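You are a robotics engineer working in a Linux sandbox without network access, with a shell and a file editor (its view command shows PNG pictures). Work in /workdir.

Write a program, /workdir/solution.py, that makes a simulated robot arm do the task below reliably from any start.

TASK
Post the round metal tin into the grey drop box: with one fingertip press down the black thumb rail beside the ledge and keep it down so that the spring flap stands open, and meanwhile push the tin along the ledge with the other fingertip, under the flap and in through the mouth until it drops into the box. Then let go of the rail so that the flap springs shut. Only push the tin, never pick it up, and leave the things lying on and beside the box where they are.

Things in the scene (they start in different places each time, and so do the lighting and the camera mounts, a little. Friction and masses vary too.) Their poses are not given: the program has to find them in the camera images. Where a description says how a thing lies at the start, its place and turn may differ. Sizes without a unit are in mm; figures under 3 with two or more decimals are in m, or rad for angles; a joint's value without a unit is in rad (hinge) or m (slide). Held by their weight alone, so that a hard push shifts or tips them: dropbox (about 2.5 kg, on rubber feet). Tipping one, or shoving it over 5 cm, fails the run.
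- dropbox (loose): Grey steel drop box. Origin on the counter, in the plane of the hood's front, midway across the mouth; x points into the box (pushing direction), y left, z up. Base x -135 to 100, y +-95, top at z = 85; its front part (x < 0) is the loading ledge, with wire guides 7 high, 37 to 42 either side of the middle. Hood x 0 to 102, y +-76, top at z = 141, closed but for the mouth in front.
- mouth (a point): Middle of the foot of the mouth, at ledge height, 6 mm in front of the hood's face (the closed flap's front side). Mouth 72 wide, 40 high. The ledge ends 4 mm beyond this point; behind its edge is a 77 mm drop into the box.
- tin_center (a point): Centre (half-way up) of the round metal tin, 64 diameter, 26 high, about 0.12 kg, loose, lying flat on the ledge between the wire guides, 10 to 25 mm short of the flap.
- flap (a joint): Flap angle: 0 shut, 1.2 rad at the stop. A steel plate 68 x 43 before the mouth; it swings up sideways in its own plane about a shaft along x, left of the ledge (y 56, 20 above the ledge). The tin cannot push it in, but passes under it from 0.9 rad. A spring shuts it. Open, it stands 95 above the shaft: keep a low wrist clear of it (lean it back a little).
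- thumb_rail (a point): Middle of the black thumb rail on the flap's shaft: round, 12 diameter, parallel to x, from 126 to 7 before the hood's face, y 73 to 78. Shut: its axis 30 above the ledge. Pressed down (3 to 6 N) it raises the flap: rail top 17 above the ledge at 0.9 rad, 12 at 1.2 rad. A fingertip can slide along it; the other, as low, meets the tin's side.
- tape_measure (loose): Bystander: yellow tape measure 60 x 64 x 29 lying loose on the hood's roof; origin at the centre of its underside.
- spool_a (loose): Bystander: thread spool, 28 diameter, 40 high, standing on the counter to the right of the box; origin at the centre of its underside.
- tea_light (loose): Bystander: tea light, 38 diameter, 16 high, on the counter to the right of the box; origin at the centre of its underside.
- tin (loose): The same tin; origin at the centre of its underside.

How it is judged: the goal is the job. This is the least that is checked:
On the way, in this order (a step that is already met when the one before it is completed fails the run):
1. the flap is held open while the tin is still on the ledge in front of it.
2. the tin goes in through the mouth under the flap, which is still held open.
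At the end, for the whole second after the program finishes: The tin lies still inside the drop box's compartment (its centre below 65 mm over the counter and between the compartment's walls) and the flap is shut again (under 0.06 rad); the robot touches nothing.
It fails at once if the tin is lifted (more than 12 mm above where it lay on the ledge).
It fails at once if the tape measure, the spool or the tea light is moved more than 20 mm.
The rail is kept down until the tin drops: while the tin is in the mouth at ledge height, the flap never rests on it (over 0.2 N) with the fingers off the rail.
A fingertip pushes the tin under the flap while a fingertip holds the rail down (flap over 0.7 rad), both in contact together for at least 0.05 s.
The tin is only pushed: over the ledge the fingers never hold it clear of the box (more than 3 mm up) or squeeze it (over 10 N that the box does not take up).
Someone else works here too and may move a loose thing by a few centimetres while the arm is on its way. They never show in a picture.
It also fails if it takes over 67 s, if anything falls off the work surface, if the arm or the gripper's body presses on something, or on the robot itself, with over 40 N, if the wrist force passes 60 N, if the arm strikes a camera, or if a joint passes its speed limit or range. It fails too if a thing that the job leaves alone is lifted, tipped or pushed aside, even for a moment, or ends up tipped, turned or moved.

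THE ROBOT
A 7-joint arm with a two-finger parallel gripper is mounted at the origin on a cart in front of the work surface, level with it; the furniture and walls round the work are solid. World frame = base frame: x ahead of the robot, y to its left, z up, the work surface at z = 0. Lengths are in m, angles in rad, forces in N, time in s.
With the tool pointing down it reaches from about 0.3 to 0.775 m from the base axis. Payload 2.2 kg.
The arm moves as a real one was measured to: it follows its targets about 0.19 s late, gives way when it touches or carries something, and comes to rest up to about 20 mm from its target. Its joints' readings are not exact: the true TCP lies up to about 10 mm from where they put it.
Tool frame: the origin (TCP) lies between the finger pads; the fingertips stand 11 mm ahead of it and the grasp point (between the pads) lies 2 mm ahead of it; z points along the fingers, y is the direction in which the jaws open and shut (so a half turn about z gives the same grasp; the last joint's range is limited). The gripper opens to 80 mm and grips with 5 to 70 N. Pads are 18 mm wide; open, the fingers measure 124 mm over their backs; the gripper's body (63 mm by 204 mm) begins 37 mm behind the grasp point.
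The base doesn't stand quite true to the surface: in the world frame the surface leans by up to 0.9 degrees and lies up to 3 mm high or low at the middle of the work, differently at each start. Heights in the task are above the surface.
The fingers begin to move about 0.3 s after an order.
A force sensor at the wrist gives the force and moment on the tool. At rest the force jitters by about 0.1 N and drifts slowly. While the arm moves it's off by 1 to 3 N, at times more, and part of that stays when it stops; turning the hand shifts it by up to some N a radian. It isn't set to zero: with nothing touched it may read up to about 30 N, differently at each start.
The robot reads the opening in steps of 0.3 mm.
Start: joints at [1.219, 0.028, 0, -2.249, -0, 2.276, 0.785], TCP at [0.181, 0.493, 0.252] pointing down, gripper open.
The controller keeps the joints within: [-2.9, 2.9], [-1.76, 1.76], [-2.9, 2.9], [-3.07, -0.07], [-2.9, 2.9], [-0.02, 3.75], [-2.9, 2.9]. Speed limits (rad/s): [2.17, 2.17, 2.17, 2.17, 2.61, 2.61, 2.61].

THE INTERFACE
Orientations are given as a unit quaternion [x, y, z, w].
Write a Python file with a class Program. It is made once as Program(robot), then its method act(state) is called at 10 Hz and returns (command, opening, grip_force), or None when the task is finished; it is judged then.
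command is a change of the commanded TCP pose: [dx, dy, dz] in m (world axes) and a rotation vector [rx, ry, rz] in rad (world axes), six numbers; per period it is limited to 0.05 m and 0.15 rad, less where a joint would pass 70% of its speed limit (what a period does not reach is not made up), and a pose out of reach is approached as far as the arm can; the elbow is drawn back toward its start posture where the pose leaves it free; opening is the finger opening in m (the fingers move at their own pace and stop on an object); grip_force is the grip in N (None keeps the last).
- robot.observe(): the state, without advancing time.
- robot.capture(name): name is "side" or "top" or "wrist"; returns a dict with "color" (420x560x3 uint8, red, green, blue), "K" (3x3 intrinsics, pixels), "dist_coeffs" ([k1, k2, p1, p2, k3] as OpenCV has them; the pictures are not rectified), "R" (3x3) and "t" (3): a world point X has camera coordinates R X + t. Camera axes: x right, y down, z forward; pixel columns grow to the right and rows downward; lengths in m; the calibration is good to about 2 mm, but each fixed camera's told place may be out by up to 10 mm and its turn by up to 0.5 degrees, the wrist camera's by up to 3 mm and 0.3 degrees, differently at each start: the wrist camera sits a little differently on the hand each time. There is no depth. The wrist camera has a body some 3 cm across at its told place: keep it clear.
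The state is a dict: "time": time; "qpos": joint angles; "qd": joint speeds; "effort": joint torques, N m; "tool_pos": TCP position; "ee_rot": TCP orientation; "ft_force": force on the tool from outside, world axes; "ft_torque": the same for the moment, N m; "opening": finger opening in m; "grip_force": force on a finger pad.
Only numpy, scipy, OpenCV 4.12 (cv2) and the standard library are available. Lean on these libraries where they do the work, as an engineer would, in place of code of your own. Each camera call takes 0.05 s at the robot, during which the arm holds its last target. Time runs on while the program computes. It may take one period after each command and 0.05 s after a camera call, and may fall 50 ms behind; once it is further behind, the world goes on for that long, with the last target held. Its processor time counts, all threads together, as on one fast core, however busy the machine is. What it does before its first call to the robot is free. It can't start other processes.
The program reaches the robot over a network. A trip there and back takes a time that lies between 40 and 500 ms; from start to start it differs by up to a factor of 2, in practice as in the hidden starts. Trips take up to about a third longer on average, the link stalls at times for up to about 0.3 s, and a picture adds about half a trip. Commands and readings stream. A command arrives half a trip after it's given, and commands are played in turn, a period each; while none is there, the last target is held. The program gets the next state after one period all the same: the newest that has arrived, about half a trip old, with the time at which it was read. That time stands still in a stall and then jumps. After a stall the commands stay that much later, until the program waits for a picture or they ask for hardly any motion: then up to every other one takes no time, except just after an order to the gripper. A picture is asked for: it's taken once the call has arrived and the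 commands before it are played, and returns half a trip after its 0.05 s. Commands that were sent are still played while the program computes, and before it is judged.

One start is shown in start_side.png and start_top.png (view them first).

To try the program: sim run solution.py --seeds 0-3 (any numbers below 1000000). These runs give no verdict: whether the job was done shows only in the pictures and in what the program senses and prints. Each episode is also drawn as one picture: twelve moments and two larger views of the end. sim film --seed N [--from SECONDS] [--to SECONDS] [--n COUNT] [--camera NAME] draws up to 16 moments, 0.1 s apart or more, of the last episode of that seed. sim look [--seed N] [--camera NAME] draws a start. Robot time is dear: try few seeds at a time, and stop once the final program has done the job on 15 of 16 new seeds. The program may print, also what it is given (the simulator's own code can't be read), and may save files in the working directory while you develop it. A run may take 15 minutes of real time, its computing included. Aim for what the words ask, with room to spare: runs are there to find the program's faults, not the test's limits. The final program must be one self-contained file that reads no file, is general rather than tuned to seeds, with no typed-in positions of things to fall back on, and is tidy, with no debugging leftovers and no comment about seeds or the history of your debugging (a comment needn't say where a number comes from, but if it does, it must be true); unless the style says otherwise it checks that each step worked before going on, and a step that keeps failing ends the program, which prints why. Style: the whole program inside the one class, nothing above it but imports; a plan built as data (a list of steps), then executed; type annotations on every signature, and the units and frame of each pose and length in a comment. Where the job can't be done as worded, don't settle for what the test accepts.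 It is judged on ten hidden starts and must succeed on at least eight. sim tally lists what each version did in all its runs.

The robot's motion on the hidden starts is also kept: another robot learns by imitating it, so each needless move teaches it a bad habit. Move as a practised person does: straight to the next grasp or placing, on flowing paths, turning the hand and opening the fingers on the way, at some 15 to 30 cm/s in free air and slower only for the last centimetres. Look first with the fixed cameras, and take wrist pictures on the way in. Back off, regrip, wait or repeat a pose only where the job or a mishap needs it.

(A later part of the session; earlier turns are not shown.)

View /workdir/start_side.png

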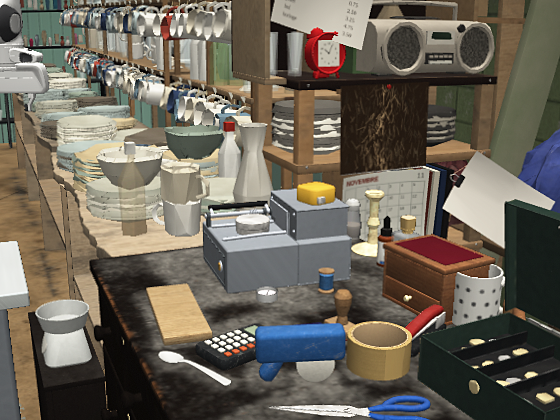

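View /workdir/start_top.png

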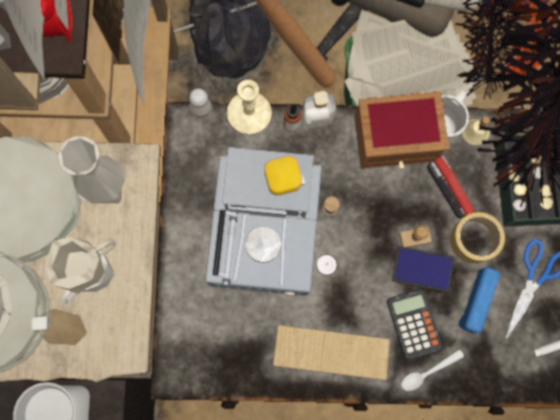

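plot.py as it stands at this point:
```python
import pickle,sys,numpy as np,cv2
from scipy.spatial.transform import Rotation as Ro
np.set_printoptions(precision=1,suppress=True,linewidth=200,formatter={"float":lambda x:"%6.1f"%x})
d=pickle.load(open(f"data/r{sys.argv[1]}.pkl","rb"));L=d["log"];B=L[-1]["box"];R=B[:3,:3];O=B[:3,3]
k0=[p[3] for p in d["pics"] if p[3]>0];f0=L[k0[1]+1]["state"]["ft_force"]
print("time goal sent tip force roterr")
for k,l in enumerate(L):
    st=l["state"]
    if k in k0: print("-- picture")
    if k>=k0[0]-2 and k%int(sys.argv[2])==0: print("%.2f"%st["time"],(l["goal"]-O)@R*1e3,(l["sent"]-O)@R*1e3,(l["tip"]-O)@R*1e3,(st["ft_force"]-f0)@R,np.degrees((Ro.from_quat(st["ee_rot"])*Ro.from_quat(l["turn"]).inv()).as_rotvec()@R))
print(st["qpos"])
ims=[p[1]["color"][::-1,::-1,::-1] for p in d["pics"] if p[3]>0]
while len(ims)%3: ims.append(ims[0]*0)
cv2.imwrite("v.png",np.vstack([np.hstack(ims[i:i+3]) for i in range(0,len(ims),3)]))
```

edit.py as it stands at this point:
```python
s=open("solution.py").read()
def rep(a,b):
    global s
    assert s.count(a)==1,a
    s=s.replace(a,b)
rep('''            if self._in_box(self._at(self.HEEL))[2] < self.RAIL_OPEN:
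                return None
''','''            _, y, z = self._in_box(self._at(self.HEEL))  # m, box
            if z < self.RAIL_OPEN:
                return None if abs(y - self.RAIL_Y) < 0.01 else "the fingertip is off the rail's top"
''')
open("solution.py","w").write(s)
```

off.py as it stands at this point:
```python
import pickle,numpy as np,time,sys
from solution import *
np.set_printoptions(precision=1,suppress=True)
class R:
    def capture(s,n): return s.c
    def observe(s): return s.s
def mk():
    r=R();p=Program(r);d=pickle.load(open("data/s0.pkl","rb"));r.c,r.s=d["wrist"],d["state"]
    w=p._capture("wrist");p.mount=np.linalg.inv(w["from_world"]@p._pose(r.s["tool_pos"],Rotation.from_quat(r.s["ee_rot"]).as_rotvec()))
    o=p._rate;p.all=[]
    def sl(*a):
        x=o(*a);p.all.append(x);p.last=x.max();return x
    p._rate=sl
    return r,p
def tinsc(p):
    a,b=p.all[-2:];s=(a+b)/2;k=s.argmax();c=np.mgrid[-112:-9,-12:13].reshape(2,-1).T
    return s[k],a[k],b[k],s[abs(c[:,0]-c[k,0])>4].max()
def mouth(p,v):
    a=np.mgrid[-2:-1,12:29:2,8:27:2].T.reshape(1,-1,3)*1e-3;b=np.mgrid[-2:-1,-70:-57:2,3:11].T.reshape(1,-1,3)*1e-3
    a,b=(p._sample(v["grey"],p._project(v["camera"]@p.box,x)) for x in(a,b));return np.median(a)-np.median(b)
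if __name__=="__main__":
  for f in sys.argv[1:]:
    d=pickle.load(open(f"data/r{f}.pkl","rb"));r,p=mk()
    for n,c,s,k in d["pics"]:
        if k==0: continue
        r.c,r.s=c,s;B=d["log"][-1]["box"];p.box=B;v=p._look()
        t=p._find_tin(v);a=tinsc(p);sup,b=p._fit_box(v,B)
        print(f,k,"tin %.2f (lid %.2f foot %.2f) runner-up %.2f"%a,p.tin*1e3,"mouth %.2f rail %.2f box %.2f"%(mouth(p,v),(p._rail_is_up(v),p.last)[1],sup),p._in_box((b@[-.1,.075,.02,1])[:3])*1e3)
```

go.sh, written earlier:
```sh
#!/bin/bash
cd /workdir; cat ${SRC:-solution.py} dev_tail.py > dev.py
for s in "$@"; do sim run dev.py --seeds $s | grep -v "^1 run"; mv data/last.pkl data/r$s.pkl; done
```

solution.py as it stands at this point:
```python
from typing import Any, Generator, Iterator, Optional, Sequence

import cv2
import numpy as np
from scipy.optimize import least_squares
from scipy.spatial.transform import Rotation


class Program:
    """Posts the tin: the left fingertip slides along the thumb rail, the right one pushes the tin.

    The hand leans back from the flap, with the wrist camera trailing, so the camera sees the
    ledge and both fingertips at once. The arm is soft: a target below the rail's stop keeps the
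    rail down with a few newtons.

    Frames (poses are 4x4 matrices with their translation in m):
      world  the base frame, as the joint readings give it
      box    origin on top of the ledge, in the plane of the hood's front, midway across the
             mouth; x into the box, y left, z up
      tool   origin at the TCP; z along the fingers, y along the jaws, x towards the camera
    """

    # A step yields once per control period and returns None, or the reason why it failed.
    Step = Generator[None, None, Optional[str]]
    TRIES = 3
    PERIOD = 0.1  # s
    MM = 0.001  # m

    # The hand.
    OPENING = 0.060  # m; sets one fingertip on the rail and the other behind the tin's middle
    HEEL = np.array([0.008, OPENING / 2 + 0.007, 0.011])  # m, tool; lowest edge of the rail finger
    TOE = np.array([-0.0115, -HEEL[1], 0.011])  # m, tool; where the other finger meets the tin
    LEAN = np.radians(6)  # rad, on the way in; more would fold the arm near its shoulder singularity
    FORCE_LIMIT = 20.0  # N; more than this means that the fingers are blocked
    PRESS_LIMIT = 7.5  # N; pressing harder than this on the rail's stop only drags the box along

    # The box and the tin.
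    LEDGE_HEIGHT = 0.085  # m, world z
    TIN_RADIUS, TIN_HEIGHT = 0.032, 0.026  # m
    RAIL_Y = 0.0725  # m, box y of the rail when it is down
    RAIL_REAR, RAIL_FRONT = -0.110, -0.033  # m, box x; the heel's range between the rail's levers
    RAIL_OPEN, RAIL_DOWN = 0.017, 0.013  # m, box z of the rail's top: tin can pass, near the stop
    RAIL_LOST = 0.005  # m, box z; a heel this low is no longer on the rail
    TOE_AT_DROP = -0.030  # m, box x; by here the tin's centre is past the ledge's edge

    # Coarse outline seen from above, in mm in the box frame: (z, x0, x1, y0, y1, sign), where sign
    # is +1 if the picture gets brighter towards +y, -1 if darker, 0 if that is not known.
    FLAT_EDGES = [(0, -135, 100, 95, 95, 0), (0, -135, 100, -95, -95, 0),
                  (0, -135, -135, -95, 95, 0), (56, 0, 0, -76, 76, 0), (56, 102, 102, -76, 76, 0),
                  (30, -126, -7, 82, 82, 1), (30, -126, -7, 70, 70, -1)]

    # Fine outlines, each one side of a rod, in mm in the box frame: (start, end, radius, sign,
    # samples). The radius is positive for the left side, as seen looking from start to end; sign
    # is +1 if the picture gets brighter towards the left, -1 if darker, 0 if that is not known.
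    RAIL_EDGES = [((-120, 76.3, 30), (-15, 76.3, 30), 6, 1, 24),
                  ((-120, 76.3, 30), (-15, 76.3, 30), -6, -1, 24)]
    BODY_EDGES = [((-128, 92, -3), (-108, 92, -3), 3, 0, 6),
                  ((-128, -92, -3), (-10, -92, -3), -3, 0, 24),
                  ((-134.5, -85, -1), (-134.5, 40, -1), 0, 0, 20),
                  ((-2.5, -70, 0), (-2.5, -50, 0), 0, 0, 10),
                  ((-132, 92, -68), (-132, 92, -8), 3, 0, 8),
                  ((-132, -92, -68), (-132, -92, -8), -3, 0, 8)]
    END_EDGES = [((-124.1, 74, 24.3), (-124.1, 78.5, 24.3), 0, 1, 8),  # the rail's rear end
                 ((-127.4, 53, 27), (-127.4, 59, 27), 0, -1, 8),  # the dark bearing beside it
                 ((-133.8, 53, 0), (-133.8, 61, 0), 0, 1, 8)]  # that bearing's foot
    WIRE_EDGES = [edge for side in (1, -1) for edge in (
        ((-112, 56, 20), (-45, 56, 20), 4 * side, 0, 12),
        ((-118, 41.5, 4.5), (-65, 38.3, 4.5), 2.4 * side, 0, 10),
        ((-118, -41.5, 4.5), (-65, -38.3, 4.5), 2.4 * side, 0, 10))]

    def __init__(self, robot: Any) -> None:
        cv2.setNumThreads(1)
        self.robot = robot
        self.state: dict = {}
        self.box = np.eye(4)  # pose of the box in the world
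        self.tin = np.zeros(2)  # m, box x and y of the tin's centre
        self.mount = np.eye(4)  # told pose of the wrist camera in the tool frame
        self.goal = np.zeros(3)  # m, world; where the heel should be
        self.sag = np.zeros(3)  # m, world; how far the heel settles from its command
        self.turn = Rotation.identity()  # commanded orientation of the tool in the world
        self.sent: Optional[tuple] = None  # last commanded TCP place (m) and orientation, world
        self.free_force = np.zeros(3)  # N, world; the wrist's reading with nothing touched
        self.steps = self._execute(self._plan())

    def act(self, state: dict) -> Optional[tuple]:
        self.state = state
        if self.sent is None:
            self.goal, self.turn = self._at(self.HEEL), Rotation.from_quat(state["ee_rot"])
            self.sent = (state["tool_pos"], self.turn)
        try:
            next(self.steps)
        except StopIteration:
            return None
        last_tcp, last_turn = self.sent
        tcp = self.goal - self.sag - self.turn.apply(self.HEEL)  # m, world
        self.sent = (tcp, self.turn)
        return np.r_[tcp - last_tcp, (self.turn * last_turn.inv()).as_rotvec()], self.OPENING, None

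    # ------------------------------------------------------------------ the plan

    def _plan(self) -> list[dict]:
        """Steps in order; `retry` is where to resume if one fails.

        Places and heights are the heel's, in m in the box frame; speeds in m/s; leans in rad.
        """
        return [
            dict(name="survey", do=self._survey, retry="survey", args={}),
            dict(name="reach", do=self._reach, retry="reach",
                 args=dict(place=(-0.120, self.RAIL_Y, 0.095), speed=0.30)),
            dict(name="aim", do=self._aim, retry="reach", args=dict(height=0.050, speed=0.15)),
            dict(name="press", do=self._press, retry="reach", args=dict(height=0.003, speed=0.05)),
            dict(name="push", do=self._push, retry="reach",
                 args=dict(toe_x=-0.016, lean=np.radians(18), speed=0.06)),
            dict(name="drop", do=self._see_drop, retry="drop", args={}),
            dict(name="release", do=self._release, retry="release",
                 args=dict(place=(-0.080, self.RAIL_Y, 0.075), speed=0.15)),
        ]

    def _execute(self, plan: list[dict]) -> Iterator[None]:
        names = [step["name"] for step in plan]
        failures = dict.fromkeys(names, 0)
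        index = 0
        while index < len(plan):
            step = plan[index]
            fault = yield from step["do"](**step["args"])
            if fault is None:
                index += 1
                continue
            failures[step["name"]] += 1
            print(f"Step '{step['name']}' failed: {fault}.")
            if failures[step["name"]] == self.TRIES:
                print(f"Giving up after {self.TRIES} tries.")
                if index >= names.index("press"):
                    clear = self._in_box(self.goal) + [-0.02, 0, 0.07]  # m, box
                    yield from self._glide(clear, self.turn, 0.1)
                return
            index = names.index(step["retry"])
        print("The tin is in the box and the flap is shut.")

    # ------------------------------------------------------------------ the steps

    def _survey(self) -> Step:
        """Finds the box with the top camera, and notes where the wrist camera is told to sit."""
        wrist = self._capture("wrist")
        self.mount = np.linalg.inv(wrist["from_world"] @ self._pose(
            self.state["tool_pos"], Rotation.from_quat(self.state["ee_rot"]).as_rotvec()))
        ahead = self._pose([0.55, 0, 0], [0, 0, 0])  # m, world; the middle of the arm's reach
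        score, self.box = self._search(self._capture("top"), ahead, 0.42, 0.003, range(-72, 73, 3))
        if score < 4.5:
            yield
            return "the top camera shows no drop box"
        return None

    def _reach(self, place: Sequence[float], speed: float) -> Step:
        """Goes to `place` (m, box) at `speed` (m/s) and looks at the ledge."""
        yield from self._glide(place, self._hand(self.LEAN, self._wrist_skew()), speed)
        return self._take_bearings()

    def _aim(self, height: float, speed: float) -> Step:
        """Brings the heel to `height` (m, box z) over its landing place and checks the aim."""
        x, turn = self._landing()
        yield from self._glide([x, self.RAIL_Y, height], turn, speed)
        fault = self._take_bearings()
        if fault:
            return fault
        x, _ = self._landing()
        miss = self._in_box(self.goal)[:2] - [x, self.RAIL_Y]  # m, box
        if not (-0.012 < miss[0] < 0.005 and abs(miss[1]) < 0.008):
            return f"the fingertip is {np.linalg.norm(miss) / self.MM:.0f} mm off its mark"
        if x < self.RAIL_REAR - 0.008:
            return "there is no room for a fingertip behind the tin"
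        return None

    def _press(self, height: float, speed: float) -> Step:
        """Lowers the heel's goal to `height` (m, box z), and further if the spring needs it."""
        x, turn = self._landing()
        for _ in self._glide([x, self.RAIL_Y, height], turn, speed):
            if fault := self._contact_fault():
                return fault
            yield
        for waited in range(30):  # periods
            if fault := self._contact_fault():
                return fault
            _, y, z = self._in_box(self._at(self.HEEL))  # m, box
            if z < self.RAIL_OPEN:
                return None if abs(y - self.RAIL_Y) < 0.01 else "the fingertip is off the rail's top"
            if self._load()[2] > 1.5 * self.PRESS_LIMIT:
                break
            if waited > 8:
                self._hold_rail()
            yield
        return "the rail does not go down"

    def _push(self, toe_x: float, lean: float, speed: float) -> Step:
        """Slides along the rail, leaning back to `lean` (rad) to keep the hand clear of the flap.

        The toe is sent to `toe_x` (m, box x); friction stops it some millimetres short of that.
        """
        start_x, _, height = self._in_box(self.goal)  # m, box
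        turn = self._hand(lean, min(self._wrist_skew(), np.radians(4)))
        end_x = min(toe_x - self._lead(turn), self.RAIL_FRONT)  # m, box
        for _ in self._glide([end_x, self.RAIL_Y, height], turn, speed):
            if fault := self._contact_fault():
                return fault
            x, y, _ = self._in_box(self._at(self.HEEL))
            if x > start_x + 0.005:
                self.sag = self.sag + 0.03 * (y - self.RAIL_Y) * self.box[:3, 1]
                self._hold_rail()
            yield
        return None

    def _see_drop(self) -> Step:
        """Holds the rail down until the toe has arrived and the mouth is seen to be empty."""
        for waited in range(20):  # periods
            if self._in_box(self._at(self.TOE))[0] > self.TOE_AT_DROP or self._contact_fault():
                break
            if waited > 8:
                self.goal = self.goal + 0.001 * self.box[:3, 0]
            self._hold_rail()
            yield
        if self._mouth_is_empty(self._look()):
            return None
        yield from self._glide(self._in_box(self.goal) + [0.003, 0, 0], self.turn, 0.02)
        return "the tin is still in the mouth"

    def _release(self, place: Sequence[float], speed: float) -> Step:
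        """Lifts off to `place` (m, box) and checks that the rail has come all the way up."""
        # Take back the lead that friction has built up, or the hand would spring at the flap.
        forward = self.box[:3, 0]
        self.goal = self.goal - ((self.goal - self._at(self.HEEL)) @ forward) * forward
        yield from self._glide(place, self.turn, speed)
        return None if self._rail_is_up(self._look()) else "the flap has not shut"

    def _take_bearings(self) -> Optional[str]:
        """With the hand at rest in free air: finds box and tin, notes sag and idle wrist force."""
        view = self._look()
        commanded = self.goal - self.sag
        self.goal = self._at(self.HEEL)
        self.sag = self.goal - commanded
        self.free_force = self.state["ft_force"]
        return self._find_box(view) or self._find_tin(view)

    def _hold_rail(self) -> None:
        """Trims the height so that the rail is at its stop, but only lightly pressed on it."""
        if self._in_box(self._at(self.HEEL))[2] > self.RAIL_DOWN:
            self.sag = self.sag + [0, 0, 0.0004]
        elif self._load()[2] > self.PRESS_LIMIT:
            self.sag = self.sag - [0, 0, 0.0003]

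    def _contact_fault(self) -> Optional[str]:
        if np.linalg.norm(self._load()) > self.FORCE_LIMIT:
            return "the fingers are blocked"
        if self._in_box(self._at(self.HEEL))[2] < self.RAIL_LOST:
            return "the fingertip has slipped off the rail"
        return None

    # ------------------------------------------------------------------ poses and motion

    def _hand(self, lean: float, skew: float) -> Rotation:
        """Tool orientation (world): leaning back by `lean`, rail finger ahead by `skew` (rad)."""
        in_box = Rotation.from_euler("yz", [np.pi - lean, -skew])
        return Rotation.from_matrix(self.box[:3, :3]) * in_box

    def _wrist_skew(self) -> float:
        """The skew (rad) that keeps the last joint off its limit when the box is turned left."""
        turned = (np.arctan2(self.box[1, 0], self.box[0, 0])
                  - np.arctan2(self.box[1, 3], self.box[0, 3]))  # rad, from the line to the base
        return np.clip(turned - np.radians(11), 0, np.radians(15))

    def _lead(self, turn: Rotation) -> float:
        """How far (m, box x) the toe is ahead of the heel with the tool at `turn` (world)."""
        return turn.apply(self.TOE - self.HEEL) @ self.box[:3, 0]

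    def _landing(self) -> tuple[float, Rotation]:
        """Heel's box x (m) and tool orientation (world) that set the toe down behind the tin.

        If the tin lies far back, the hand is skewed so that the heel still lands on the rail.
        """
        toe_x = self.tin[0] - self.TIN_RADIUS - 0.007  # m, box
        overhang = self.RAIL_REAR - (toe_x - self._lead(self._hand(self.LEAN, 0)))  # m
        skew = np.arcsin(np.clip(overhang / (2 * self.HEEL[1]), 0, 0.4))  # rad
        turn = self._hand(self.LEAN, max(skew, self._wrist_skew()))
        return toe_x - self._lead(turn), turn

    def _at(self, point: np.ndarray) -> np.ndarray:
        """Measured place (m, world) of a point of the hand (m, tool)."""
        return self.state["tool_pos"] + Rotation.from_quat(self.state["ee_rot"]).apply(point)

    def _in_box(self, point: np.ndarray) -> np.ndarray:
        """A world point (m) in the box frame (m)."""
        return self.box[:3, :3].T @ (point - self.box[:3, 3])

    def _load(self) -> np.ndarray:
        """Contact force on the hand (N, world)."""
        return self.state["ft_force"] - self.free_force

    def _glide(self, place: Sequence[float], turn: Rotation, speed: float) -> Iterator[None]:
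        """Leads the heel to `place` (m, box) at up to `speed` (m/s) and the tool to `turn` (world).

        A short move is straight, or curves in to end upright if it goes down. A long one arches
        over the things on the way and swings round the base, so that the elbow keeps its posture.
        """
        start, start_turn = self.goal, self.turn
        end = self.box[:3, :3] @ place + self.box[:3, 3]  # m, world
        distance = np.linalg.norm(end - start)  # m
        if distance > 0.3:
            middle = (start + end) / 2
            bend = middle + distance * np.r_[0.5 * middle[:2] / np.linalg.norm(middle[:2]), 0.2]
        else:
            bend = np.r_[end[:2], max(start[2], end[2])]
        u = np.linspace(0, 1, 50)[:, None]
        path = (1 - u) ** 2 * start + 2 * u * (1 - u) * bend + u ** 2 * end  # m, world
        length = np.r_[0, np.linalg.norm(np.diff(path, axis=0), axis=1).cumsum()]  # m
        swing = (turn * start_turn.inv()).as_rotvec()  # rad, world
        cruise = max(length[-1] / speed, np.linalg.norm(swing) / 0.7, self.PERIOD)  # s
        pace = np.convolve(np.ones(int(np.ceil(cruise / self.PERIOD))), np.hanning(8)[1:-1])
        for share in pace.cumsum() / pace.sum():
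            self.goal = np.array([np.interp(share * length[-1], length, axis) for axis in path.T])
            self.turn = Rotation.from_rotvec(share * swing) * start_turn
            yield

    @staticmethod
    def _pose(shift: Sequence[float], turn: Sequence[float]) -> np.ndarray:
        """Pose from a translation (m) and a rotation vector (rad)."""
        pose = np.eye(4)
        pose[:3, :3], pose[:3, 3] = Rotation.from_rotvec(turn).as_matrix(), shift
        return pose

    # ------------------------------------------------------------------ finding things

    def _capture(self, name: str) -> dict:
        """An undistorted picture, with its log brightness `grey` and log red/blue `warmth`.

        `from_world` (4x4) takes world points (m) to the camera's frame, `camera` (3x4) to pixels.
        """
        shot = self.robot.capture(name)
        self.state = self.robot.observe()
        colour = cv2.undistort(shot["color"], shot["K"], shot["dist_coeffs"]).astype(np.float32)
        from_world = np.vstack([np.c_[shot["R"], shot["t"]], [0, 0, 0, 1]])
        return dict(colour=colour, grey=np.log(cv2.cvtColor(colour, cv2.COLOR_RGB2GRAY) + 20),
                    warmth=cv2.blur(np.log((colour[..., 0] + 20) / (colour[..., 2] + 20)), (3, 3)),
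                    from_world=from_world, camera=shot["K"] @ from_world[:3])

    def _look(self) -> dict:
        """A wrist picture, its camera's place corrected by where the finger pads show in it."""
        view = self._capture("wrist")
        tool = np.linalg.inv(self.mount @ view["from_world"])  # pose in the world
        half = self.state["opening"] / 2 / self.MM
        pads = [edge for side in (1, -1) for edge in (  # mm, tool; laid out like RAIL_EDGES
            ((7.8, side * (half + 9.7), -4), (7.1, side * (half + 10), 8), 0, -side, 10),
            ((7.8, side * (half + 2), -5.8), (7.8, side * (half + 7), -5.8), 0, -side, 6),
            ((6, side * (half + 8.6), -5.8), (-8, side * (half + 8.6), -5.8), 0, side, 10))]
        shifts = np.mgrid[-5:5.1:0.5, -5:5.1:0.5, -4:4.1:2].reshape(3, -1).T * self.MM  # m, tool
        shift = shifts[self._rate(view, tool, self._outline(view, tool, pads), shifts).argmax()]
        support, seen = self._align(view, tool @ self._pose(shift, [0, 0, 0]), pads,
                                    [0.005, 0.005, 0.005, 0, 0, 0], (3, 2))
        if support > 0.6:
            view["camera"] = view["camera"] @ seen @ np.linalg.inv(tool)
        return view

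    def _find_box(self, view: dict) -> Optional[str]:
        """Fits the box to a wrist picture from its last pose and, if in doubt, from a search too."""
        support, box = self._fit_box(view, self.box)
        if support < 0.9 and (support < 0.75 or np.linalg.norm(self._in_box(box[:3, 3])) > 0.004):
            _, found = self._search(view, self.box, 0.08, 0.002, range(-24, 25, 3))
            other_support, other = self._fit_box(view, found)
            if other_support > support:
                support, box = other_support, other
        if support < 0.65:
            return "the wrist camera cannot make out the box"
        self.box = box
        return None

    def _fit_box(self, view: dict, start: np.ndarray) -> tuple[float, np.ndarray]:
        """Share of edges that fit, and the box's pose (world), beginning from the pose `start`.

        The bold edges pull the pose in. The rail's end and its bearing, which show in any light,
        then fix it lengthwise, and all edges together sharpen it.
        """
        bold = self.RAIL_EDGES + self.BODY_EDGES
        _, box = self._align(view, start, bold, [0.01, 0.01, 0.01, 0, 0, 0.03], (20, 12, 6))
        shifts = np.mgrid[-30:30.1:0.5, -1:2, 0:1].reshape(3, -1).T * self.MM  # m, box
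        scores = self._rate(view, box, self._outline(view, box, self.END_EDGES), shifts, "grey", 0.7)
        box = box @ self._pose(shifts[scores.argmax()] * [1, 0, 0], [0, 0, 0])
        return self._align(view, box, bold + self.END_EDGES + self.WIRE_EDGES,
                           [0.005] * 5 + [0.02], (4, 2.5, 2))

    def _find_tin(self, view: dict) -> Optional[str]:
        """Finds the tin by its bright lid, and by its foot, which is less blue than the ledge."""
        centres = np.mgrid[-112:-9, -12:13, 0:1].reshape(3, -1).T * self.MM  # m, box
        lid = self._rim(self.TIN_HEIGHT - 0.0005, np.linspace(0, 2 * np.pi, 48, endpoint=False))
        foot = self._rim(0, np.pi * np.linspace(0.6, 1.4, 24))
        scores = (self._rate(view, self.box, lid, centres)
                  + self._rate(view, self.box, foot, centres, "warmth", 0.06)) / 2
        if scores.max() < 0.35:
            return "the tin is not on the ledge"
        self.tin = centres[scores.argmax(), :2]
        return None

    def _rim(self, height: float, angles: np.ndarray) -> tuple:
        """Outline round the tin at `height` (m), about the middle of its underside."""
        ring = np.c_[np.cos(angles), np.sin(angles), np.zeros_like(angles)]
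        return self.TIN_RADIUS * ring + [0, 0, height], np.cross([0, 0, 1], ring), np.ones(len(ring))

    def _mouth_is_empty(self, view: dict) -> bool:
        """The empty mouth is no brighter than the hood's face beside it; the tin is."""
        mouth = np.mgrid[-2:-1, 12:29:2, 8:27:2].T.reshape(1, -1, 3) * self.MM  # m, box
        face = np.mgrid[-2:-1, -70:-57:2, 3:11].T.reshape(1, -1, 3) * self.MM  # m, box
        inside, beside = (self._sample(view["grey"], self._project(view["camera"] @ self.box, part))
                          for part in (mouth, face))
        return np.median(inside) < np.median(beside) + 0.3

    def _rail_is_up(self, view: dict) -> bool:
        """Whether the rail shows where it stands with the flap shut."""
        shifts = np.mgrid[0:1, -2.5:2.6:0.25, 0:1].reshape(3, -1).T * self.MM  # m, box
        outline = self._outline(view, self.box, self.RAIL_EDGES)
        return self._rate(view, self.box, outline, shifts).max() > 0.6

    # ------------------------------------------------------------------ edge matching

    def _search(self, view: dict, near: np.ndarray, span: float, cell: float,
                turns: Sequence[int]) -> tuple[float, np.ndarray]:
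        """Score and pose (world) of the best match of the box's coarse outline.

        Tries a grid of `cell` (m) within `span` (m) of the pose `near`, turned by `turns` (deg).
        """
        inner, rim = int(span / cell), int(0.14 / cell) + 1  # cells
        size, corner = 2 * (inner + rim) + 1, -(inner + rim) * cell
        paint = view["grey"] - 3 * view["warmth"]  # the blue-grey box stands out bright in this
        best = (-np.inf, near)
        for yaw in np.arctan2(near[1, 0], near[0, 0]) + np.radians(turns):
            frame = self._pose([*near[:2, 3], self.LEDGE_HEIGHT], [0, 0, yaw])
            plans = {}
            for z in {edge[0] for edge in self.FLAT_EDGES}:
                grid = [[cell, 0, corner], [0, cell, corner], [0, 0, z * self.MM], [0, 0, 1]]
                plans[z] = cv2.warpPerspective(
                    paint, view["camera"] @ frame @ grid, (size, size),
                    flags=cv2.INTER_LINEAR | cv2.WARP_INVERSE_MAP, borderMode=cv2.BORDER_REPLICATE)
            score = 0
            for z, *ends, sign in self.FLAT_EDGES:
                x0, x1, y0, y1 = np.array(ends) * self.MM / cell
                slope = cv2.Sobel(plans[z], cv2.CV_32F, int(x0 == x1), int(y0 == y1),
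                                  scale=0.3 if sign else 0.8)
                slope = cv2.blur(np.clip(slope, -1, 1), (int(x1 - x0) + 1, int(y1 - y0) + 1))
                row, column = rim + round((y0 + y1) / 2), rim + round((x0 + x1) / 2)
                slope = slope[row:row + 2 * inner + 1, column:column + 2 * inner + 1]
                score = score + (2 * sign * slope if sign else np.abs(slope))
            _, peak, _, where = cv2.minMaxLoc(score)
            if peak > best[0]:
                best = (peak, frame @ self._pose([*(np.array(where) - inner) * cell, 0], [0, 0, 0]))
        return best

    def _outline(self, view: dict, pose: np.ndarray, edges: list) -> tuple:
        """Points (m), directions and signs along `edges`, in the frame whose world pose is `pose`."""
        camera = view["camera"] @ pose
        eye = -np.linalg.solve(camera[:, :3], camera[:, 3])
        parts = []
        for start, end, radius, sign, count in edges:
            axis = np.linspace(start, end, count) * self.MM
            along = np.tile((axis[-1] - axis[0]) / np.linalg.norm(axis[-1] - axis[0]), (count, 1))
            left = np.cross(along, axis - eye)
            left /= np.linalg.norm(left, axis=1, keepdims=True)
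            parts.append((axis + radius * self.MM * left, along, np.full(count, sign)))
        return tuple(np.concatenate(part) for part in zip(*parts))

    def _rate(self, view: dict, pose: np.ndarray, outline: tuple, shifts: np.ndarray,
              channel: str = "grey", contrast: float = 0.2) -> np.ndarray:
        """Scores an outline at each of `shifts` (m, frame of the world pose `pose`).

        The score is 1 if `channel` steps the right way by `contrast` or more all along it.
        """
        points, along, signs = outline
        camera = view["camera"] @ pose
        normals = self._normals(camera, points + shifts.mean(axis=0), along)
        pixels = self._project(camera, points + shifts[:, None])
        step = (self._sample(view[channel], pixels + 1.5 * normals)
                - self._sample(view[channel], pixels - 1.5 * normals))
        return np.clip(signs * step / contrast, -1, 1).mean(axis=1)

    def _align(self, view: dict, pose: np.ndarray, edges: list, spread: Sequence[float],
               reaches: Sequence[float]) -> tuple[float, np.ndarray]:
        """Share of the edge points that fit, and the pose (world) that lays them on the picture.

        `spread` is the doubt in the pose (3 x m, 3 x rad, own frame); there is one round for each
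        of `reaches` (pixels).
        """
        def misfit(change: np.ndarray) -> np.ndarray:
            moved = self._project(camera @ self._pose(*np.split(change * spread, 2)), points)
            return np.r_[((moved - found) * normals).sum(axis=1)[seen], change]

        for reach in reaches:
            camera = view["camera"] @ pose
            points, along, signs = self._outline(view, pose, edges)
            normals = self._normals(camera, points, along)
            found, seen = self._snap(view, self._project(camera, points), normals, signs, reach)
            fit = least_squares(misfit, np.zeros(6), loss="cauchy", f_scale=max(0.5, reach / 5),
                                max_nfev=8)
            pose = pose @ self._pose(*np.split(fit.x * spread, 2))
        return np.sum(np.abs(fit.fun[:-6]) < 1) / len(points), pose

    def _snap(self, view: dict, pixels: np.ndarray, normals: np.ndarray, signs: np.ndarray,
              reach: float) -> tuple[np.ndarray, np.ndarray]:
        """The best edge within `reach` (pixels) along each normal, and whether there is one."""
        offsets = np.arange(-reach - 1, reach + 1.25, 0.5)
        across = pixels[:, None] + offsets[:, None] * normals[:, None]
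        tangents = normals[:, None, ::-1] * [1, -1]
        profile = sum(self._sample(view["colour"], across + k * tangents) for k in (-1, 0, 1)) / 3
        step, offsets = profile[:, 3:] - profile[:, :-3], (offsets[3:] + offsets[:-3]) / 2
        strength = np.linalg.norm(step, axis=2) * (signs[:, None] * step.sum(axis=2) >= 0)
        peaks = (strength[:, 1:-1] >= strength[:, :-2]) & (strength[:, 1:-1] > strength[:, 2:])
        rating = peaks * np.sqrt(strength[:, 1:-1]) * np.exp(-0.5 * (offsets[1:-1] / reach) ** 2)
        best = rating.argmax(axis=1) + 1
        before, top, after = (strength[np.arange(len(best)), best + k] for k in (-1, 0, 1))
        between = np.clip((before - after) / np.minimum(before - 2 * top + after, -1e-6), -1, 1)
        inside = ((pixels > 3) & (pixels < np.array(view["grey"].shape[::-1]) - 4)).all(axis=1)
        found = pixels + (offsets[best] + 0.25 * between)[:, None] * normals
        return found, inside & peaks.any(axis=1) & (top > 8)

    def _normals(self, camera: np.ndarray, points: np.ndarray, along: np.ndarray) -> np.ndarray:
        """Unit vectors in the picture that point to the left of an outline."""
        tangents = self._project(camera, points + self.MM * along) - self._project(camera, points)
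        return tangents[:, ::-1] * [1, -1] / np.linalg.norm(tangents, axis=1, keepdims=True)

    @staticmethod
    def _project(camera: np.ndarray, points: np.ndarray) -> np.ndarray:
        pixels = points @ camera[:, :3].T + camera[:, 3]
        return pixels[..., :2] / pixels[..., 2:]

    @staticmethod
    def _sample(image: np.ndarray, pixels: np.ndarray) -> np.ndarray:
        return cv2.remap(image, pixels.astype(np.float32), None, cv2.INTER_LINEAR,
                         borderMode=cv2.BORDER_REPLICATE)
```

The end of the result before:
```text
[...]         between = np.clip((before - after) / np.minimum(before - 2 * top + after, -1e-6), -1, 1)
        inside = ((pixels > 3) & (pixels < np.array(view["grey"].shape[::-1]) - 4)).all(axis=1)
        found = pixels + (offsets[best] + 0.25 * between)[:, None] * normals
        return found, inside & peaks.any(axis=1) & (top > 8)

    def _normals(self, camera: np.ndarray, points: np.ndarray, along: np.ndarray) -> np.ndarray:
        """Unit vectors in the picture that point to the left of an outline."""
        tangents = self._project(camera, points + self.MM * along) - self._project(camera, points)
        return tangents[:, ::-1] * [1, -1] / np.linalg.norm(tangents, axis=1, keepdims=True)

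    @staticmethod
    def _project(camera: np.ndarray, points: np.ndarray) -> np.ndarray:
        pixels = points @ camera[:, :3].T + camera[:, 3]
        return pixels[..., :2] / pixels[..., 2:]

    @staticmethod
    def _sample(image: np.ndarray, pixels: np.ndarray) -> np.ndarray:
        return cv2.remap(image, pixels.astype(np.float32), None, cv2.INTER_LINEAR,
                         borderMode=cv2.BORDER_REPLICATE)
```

```bash
cd /workdir; cp solution.py m2.py; cat >> m2.py <<'E'
_P=Program
class Program(_P):
    missed=False
    def _press(self,height,speed):
        if not self.missed:
            self.missed=True; self.sag=self.sag-.014*self.box[:3,1]; self.goal=self.goal-.014*self.box[:3,1]
        return (yield from super()._press(height,speed))
    def _find_tin(self,view):
        f=super()._find_tin(view)
        if self.missed and not f: self.tin=np.array([-.083,self.tin[1]])
        return f
E
SRC=m2.py ./go.sh 205; python3 summ.py 205; python3 plot.py 205 3 | tail -45; python3 plot.py 208 1 | tail -45
```

```text
seed 205: ran (21.66 s, 0.72 s of it while the program computed)
  peaks (forces smoothed over 0.04 s; joint_speed as a share of its limit): {'wrist_N': 8.57, 'joint_speed': 0.46}
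  printed:
    Step 'press' failed: the fingertip is off the rail's top.
    The tin is in the box and the flap is shut.
seed 205 drawn, picture: /workdir/pics/film_34_205.png
205: pics 8 top-err 7 -1deg look-err 1.9 tin [-83.  -1.] | y@touch 71.4 ymax 77.2 heelx -116 gap 11.4 | push y 71.8..74.0 z 9.4..11.0 Fz 7.8 Fx -6.4 | toe -27 max -27 heelmax -45 q7 -2.30 | sup [0.64, 0.23, 0.93, 0.52, 0.24, 0.9] mouth 0.05 rail 1.00 shift [-0.5  0.3 -0.5]
time goal sent tip force roterr
-- picture
5.09 [-122.5   76.8   91.8] [-120.3   78.8   92.1] [-123.1   77.0   91.8] [   0.6    0.2    0.7] [  -0.6    1.8  -14.4]
6.24 [-111.5   72.6   79.1] [-109.2   74.6   79.4] [-123.3   79.0   91.8] [   0.3    0.4    0.7] [  -0.5    2.1   -0.3]
6.54 [-109.0   71.5   52.6] [-106.8   73.5   52.9] [-123.3   79.0   91.8] [   0.2    0.2    0.3] [  -0.2    2.7    0.1]
-- picture
6.85 [-114.6   59.5   46.8] [-106.7   73.8   49.4] [-114.8   73.3   46.8] [   0.0    0.5    1.2] [  -0.0    2.5    0.1]
7.99 [-112.1   65.4   43.5] [-104.2   79.7   46.1] [-113.9   73.2   47.5] [  -0.0    0.1    0.3] [  -0.6    1.6   -0.4]
8.29 [-110.2   70.4   30.1] [-102.3   84.7   32.6] [-113.9   73.3   47.5] [  -0.0   -0.2    0.2] [  -0.6    1.6   -0.7]
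8.59 [-109.9   72.1   15.3] [-102.0   86.4   17.9] [-113.5   75.9   47.6] [   0.2    0.5    0.3] [  -0.4    1.6   -0.8]
8.89 [-110.0   72.4    4.3] [-102.1   86.7    6.9] [-112.6   82.8   42.7] [   0.1    0.2    1.0] [  -0.1    1.6   -0.4]
9.18 [-110.1   72.5    2.9] [-102.2   86.7    5.5] [-112.2   87.9   30.0] [  -1.4    1.7    3.9] [  -0.1    1.6    0.1]
9.49 [-110.2   72.5    4.1] [-102.3   86.7    6.7] [-112.2   89.8   16.7] [  -1.4    1.7    2.6] [   0.0    1.6    0.3]
9.78 [-113.7   72.5   38.6] [-105.8   86.8   41.2] [-110.7   90.0    8.7] [   0.1    2.0    1.8] [   0.1    1.6   -0.2]
10.09 [-118.8   72.7   88.4] [-110.9   86.9   91.0] [-109.7   91.4    8.2] [  -0.7    2.4    1.8] [   0.3    1.5   -0.6]
-- picture
10.38 [-105.9   87.7   94.9] [-111.6   86.5   97.5] [-105.8   88.2   94.9] [  -2.1    2.7    0.5] [   0.2    1.3    0.0]
11.53 [-107.7   77.5   87.9] [-113.4   76.3   90.5] [-107.5   88.2   93.4] [   0.4    0.5    0.3] [   0.5    0.2    6.9]
11.83 [-109.2   71.9   63.5] [-114.9   70.7   66.1] [-107.5   88.1   93.4] [   0.2    0.5    0.4] [   0.6    0.3   18.2]
12.12 [-109.6   71.5   50.4] [-115.3   70.2   53.0] [-107.5   85.0   91.9] [   0.2    0.5    0.3] [   0.7    0.5   22.2]
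-- picture
13.27 [-116.1   71.1   51.5] [-114.1   70.5   52.2] [-117.3   70.9   51.8] [   0.3    0.1    0.4] [   0.5    1.8    0.7]
13.57 [-111.8   71.9   42.4] [-109.8   71.2   43.2] [-117.2   70.9   51.8] [   0.3    0.3    0.1] [   0.5    1.8    0.7]
13.87 [-110.3   72.3   28.6] [-108.3   71.6   29.3] [-117.2   70.9   51.8] [   0.3    0.1    0.3] [   0.4    1.9    0.7]
14.17 [-110.0   72.4   14.6] [-108.0   71.8   15.4] [-116.6   70.9   50.8] [   0.4   -0.5    0.0] [   0.4    1.8    0.7]
14.47 [-110.1   72.5    4.3] [-108.1   71.8    5.1] [-116.0   70.9   38.8] [   0.3   -0.1    0.8] [   0.2    1.8    0.7]
14.77 [-110.2   72.5    3.0] [-108.2   71.8    3.8] [-116.0   75.5   28.6] [  -1.3    1.6    4.2] [   0.3    1.5    1.0]
15.07 [-109.9   72.5    3.0] [-107.9   71.8    3.8] [-116.2   76.8   15.9] [  -0.0    1.0    2.8] [   0.3    1.4    0.9]
15.34 [-101.1   72.5    3.0] [ -99.1   71.8    3.8] [-115.3   74.4   11.0] [  -1.7    1.3    6.0] [   0.6    2.6   -2.0]
15.67 [ -84.0   72.5    3.0] [ -82.0   71.8    3.8] [-115.2   74.4   11.1] [  -1.5    0.8    5.0] [   1.1    5.3   -7.3]
15.97 [ -66.5   72.5    3.0] [ -64.5   71.8    3.8] [-114.0   74.5   11.4] [  -4.6    0.9    7.3] [   1.5    7.7  -12.3]
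16.27 [ -49.1   72.5    3.0] [ -47.1   71.8    3.8] [-103.2   74.0   11.0] [  -4.3    0.1    5.9] [   1.6    8.5  -14.9]
16.57 [ -36.2   72.5    3.0] [ -34.2   71.7    3.8] [ -86.0   73.5   10.1] [  -3.0   -0.3    3.8] [   1.4    7.9  -13.7]
16.87 [ -34.5   72.5    3.0] [ -32.5   71.7    4.1] [ -70.3   73.0   10.2] [  -4.5   -0.1    5.9] [   0.8    5.7   -8.7]
17.17 [ -34.5   72.5    3.0] [ -32.5   71.7    4.1] [ -54.4   72.1    9.7] [  -5.5   -0.3    5.4] [   0.2    3.3   -3.6]
-- picture
17.47 [ -45.1   72.5    3.6] [ -43.1   71.7    4.7] [ -44.8   71.8    9.4] [  -4.2   -0.1    4.5] [  -0.1    2.1   -1.2]
18.55 [ -53.9   72.5   21.6] [ -51.9   71.7   22.7] [ -44.8   71.8    9.4] [  -4.9   -0.0    5.4] [  -0.2    2.0   -0.6]
18.85 [ -70.9   72.5   56.4] [ -68.9   71.7   57.4] [ -44.8   71.8    9.4] [  -4.6   -0.0    5.4] [  -0.2    2.0   -0.6]
19.14 [ -79.7   72.5   74.4] [ -77.7   71.7   75.4] [ -45.1   72.0    9.7] [  -2.0   -0.3    4.4] [  -0.2    1.6   -0.6]
-- picture
[  -0.4    0.4    0.0   -2.2   -0.1    2.9   -2.2]
7.71 [-105.5   72.6   20.5] [ -97.5   71.2   23.7] [-108.6   76.0   47.3] [  -0.2   -0.1   -0.1] [  -0.3    1.8   -0.6]
7.82 [-105.4   72.5   15.5] [ -97.4   71.1   18.7] [-108.3   75.8   47.3] [   0.2    0.5   -0.1] [  -0.1    1.8   -0.7]
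7.92 [-105.4   72.5   10.8] [ -97.3   71.1   13.9] [-107.8   75.2   46.4] [  -0.1    0.3    0.1] [  -0.0    1.8   -0.7]
8.02 [-105.4   72.5    6.9] [ -97.3   71.1   10.1] [-107.4   74.4   43.8] [   0.1   -0.1    0.1] [   0.0    1.8   -0.7]
8.10 [-105.4   72.5    4.4] [ -97.3   71.1    7.6] [-107.1   73.9   40.2] [   0.1   -0.0    0.3] [  -0.0    1.7   -0.7]
8.22 [-105.4   72.5    3.3] [ -97.3   71.1    6.5] [-106.7   74.3   34.7] [  -1.7    2.5    3.8] [  -0.0    1.8   -0.6]
8.31 [-105.4   72.5    3.0] [ -97.3   71.1    6.2] [-106.3   75.7   31.7] [  -1.4    1.4    3.8] [   0.0    1.7   -0.5]
8.41 [-105.4   72.5    3.0] [ -97.3   71.1    6.2] [-106.3   76.7   28.1] [  -1.2    2.4    3.4] [   0.1    1.7   -0.4]
8.52 [-105.4   72.5    3.0] [ -97.3   71.1    6.2] [-106.2   78.0   23.9] [  -1.1    2.8    3.2] [   0.1    1.7   -0.3]
8.62 [-105.4   72.5    3.0] [ -97.3   71.1    6.2] [-106.3   78.7   19.4] [  -1.2    2.2    3.0] [   0.1    1.6   -0.2]
8.72 [-105.1   72.5    3.0] [ -97.0   71.1    6.2] [-106.4   78.3   15.2] [  -1.6    1.8    2.7] [   0.1    1.7   -0.3]
8.82 [-103.7   72.5    3.0] [ -95.7   71.1    6.2] [-106.4   77.2   12.0] [  -1.8    1.5    3.6] [   0.2    2.0   -0.4]
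8.91 [-100.8   72.5    3.0] [ -92.7   71.1    6.2] [-106.2   77.1   11.5] [  -5.2    2.0    7.8] [   0.3    2.5   -0.4]
9.02 [ -96.2   72.5    3.0] [ -88.2   71.1    6.2] [-106.2   77.1   11.4] [  -5.0    2.1    8.3] [   0.4    3.3   -0.5]
9.12 [ -90.6   72.5    3.0] [ -82.6   71.1    6.2] [-106.2   77.1   11.4] [  -5.9    2.0    8.5] [   0.5    4.2   -0.5]
9.22 [ -84.7   72.5    3.0] [ -76.7   71.1    6.2] [-106.2   77.1   11.4] [  -5.9    2.0    9.1] [   0.5    5.2   -0.5]
9.31 [ -78.8   72.5    3.0] [ -70.8   71.1    6.2] [-106.2   77.1   11.4] [  -6.4    1.9    9.6] [   0.6    6.2   -0.5]
9.42 [ -72.9   72.5    3.0] [ -64.9   71.1    6.2] [-106.1   77.1   11.4] [  -7.0    1.7    9.9] [   0.7    7.2   -0.5]
9.52 [ -67.0   72.5    3.0] [ -58.9   71.1    6.2] [-106.0   77.1   11.4] [  -8.3    1.7    9.4] [   0.7    8.2   -0.4]
9.62 [ -61.1   72.5    3.0] [ -53.0   71.1    6.2] [-105.5   77.1   11.6] [  -8.4    1.1    6.9] [   0.8    9.0   -0.4]
9.71 [ -55.2   72.5    3.0] [ -47.1   71.1    6.2] [-101.1   76.3   12.5] [  -3.2    0.7    3.1] [   0.7    8.9   -0.4]
9.82 [ -49.3   72.5    3.0] [ -41.2   71.0    6.2] [ -94.5   75.4   12.5] [  -3.5    0.0    4.3] [   0.6    8.7   -0.5]
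9.91 [ -43.7   72.5    3.0] [ -35.7   70.9    6.2] [ -89.1   74.6   12.1] [  -3.6   -0.1    4.5] [   0.5    8.7   -0.5]
10.00 [ -39.2   72.5    3.0] [ -31.1   70.9    6.2] [ -83.5   73.9   11.9] [  -4.0   -0.5    4.2] [   0.5    8.5   -0.6]
10.11 [ -36.2   72.5    3.0] [ -28.1   70.9    6.2] [ -77.0   73.0   11.6] [  -3.6   -1.4    4.5] [   0.4    8.0   -0.7]
10.21 [ -34.9   72.5    3.0] [ -26.8   70.9    6.2] [ -70.9   72.8   11.5] [  -5.6   -1.7    5.8] [   0.4    7.2   -0.7]
10.32 [ -34.5   72.5    3.0] [ -26.5   70.9    6.2] [ -65.4   72.3   11.3] [  -4.4   -0.5    4.5] [   0.3    6.3   -0.6]
10.41 [ -34.5   72.5    3.0] [ -26.5   70.9    6.2] [ -60.5   72.4   11.2] [  -4.7   -0.6    4.4] [   0.3    5.5   -0.6]
10.52 [ -34.5   72.5    3.0] [ -26.5   70.9    6.2] [ -54.4   72.5   11.2] [  -4.4   -0.4    4.1] [   0.3    4.4   -0.6]
10.62 [ -34.5   72.5    3.0] [ -26.5   70.9    6.2] [ -49.2   72.5   11.1] [  -4.8    0.4    4.6] [   0.3    3.6   -0.6]
-- picture
10.72 [ -40.1   72.5    3.6] [ -32.1   70.9    6.8] [ -39.8   72.4   10.7] [  -4.6   -0.3    5.2] [   0.3    2.9   -0.6]
11.43 [ -41.7   72.5    6.4] [ -33.6   70.9    9.6] [ -39.8   72.4   10.7] [  -5.3   -0.3    5.4] [   0.4    2.2   -0.6]
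11.54 [ -45.0   72.5   12.4] [ -37.0   70.9   15.6] [ -39.8   72.4   10.7] [  -5.5   -0.0    5.5] [   0.4    2.2   -0.6]
11.64 [ -50.2   72.5   21.6] [ -42.1   70.9   24.8] [ -39.8   72.4   10.7] [  -5.4   -0.0    5.4] [   0.4    2.2   -0.6]
11.73 [ -56.5   72.5   33.0] [ -48.5   70.9   36.2] [ -39.8   72.5   10.7] [  -5.4   -0.1    5.4] [   0.4    2.2   -0.6]
11.83 [ -63.2   72.5   45.0] [ -55.2   70.9   48.2] [ -39.8   72.4   10.7] [  -5.2   -0.4    5.3] [   0.4    2.2   -0.6]
11.93 [ -69.6   72.5   56.4] [ -61.5   70.9   59.5] [ -39.7   72.4   10.7] [  -5.6   -0.1    5.3] [   0.4    2.2   -0.6]
12.04 [ -74.8   72.5   65.6] [ -66.7   70.9   68.8] [ -39.7   72.4   10.7] [  -5.4    0.2    5.0] [   0.4    2.2   -0.5]
12.14 [ -78.1   72.5   71.6] [ -70.0   70.9   74.8] [ -39.6   72.3   11.1] [  -3.3    0.4    3.0] [   0.4    2.2   -0.4]
12.22 [ -79.6   72.5   74.4] [ -71.6   70.9   77.5] [ -39.1   72.8   13.2] [  -0.8    1.2    2.0] [   0.4    2.0   -0.4]
12.34 [ -80.0   72.5   75.0] [ -71.9   70.9   78.2] [ -39.0   73.7   20.7] [  -0.6    0.0    0.8] [   0.4    1.4   -0.2]
-- picture
12.44 [ -80.0   72.5   75.0] [ -71.9   70.9   78.2] [ -64.5   71.6   72.7] [   1.0   -0.4    1.3] [   0.3    0.7   -0.2]
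[  -0.3    0.4   -0.0   -2.2    0.1    2.9   -2.5]
```

```bash
cd /workdir; cat > edit.py <<'E'
s=open("solution.py").read()
def rep(a,b):
    global s
    assert s.count(a)==1,a
    s=s.replace(a,b)
rep('''    HEEL = np.array([0.008, OPENING / 2 + 0.007, 0.011])  # m, tool; lowest edge of the rail finger
    TOE = np.array([-0.0115, -HEEL[1], 0.011])  # m, tool; where the other finger meets the tin
    LEAN = np.radians(6)  # rad, on the way in; more would fold the arm near its shoulder singularity
''','''    HEEL = np.array([0.008, OPENING / 2 + 0.007, 0.011])  # m, tool; where a finger meets the rail
    TOE = np.array([-0.0115, -HEEL[1], 0.011])  # m, tool; where the other finger meets the tin
    LEAN = np.radians(6)  # rad, on the way in; more brings the shoulder near its singularity
''')
rep('''                return None if abs(y - self.RAIL_Y) < 0.01 else "the fingertip is off the rail's top"
''','''                squarely = abs(y - self.RAIL_Y) < 0.01
                return None if squarely else "the fingertip is off the rail's top"
''')
rep("# Take back the lead that friction has built up, or the hand would spring at the flap.","# Friction has held the heel behind its goal; drop that, or it would spring at the flap.")
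rep('''    def _contact_fault(self) -> Optional[str]:
''','''    def _contact_fault(self) -> Optional[str]:
        """Why the fingers should stop working on the rail, if they should."""
''')
rep('''        """A wrist picture, its camera's place corrected by where the finger pads show in it."""
''','''        """A wrist picture; if the finger pads show clearly, they correct the camera's place."""
''')
rep('''        """Fits the box to a wrist picture from its last pose and, if in doubt, from a search too."""''','''        """Fits the box to a wrist picture from its last pose and, if in doubt, from a search."""''')
rep('''        scores = self._rate(view, box, self._outline(view, box, self.END_EDGES), shifts, "grey", 0.7)
        box = box @ self._pose(shifts[scores.argmax()] * [1, 0, 0], [0, 0, 0])
''','''        ends = self._outline(view, box, self.END_EDGES)
        shift = shifts[self._rate(view, box, ends, shifts, contrast=0.7).argmax()]
        box = box @ self._pose([shift[0], 0, 0], [0, 0, 0])
''')
rep('''        """Outline round the tin at `height` (m), about the middle of its underside."""''','''        """Outline (m, box axes) round the tin at `height` (m), from the middle of its underside."""'''.replace("from the middle of its underside","about its underside's middle"))
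rep('''        return self.TIN_RADIUS * ring + [0, 0, height], np.cross([0, 0, 1], ring), np.ones(len(ring))
''','''        points = self.TIN_RADIUS * ring + [0, 0, height]
        return points, np.cross([0, 0, 1], ring), np.ones(len(ring))
''')
rep('''        """Points (m), directions and signs along `edges`, in the frame whose world pose is `pose`."""''','''        """Points (m), directions and signs along `edges`, in the frame of the world pose `pose`."""''')
rep('''        pixels = points @ camera''','''        """Pixels of `points` (m, in the frame that the 3x4 `camera` expects)."""
        pixels = points @ camera''')
rep('''        return cv2.remap(''','''        """The image's values at a 2-D array of sub-pixel places."""
        return cv2.remap(''')
open("solution.py","w").write(s)
E
python3 edit.py; awk 'length>100{print FILENAME": "FNR}' solution.py; python3 off.py 208 | cut -c1-120; sim run solution.py --seeds 300-303
```

```text
seed 300: ran (13.98 s, 0.46 s of it while the program computed)
  peaks (forces smoothed over 0.04 s; joint_speed as a share of its limit): {'wrist_N': 9.88, 'joint_speed': 0.47}
  printed:
    The tin is in the box and the flap is shut.
seed 301: ran (14.91 s, 0.53 s of it while the program computed)
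  peaks (forces smoothed over 0.04 s; joint_speed as a share of its limit): {'wrist_N': 7.0, 'joint_speed': 0.52}
  printed:
    The tin is in the box and the flap is shut.
seed 302: ran (15.47 s, 0.46 s of it while the program computed)
  peaks (forces smoothed over 0.04 s; joint_speed as a share of its limit): {'wrist_N': 8.34, 'joint_speed': 0.48}
  printed:
    The tin is in the box and the flap is shut.
seed 303: ran (16.04 s, 0.64 s of it while the program computed)
  peaks (forces smoothed over 0.04 s; joint_speed as a share of its limit): {'wrist_N': 8.43, 'joint_speed': 0.47}
  printed:
    The tin is in the box and the flap is shut.
seed 300 drawn, picture: /workdir/pics/film_38_300.png
seed 301 drawn, picture: /workdir/pics/film_38_301.png
seed 302 drawn, picture: /workdir/pics/film_38_302.png
seed 303 drawn, picture: /workdir/pics/film_38_303.png
4 run
Traceback (most recent call last):
  File "/workdir/off.py", line 27, in <module>
    t=p._find_tin(v);a=tinsc(p);sup,b=p._fit_box(v,B)
                                      ~~~~~~~~~~^^^^^
  File "/workdir/solution.py", line 386, in _fit_box
    shift = shifts[self._rate(view, box, ends, shifts, contrast=0.7).argmax()]
                   ~~~~~~~~~~^^^^^^^^^^^^^^^^^^^^^^^^^^^^^^^^^^^^^^^
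TypeError: mk.<locals>.sl() got an unexpected keyword argument 'contrast'
```

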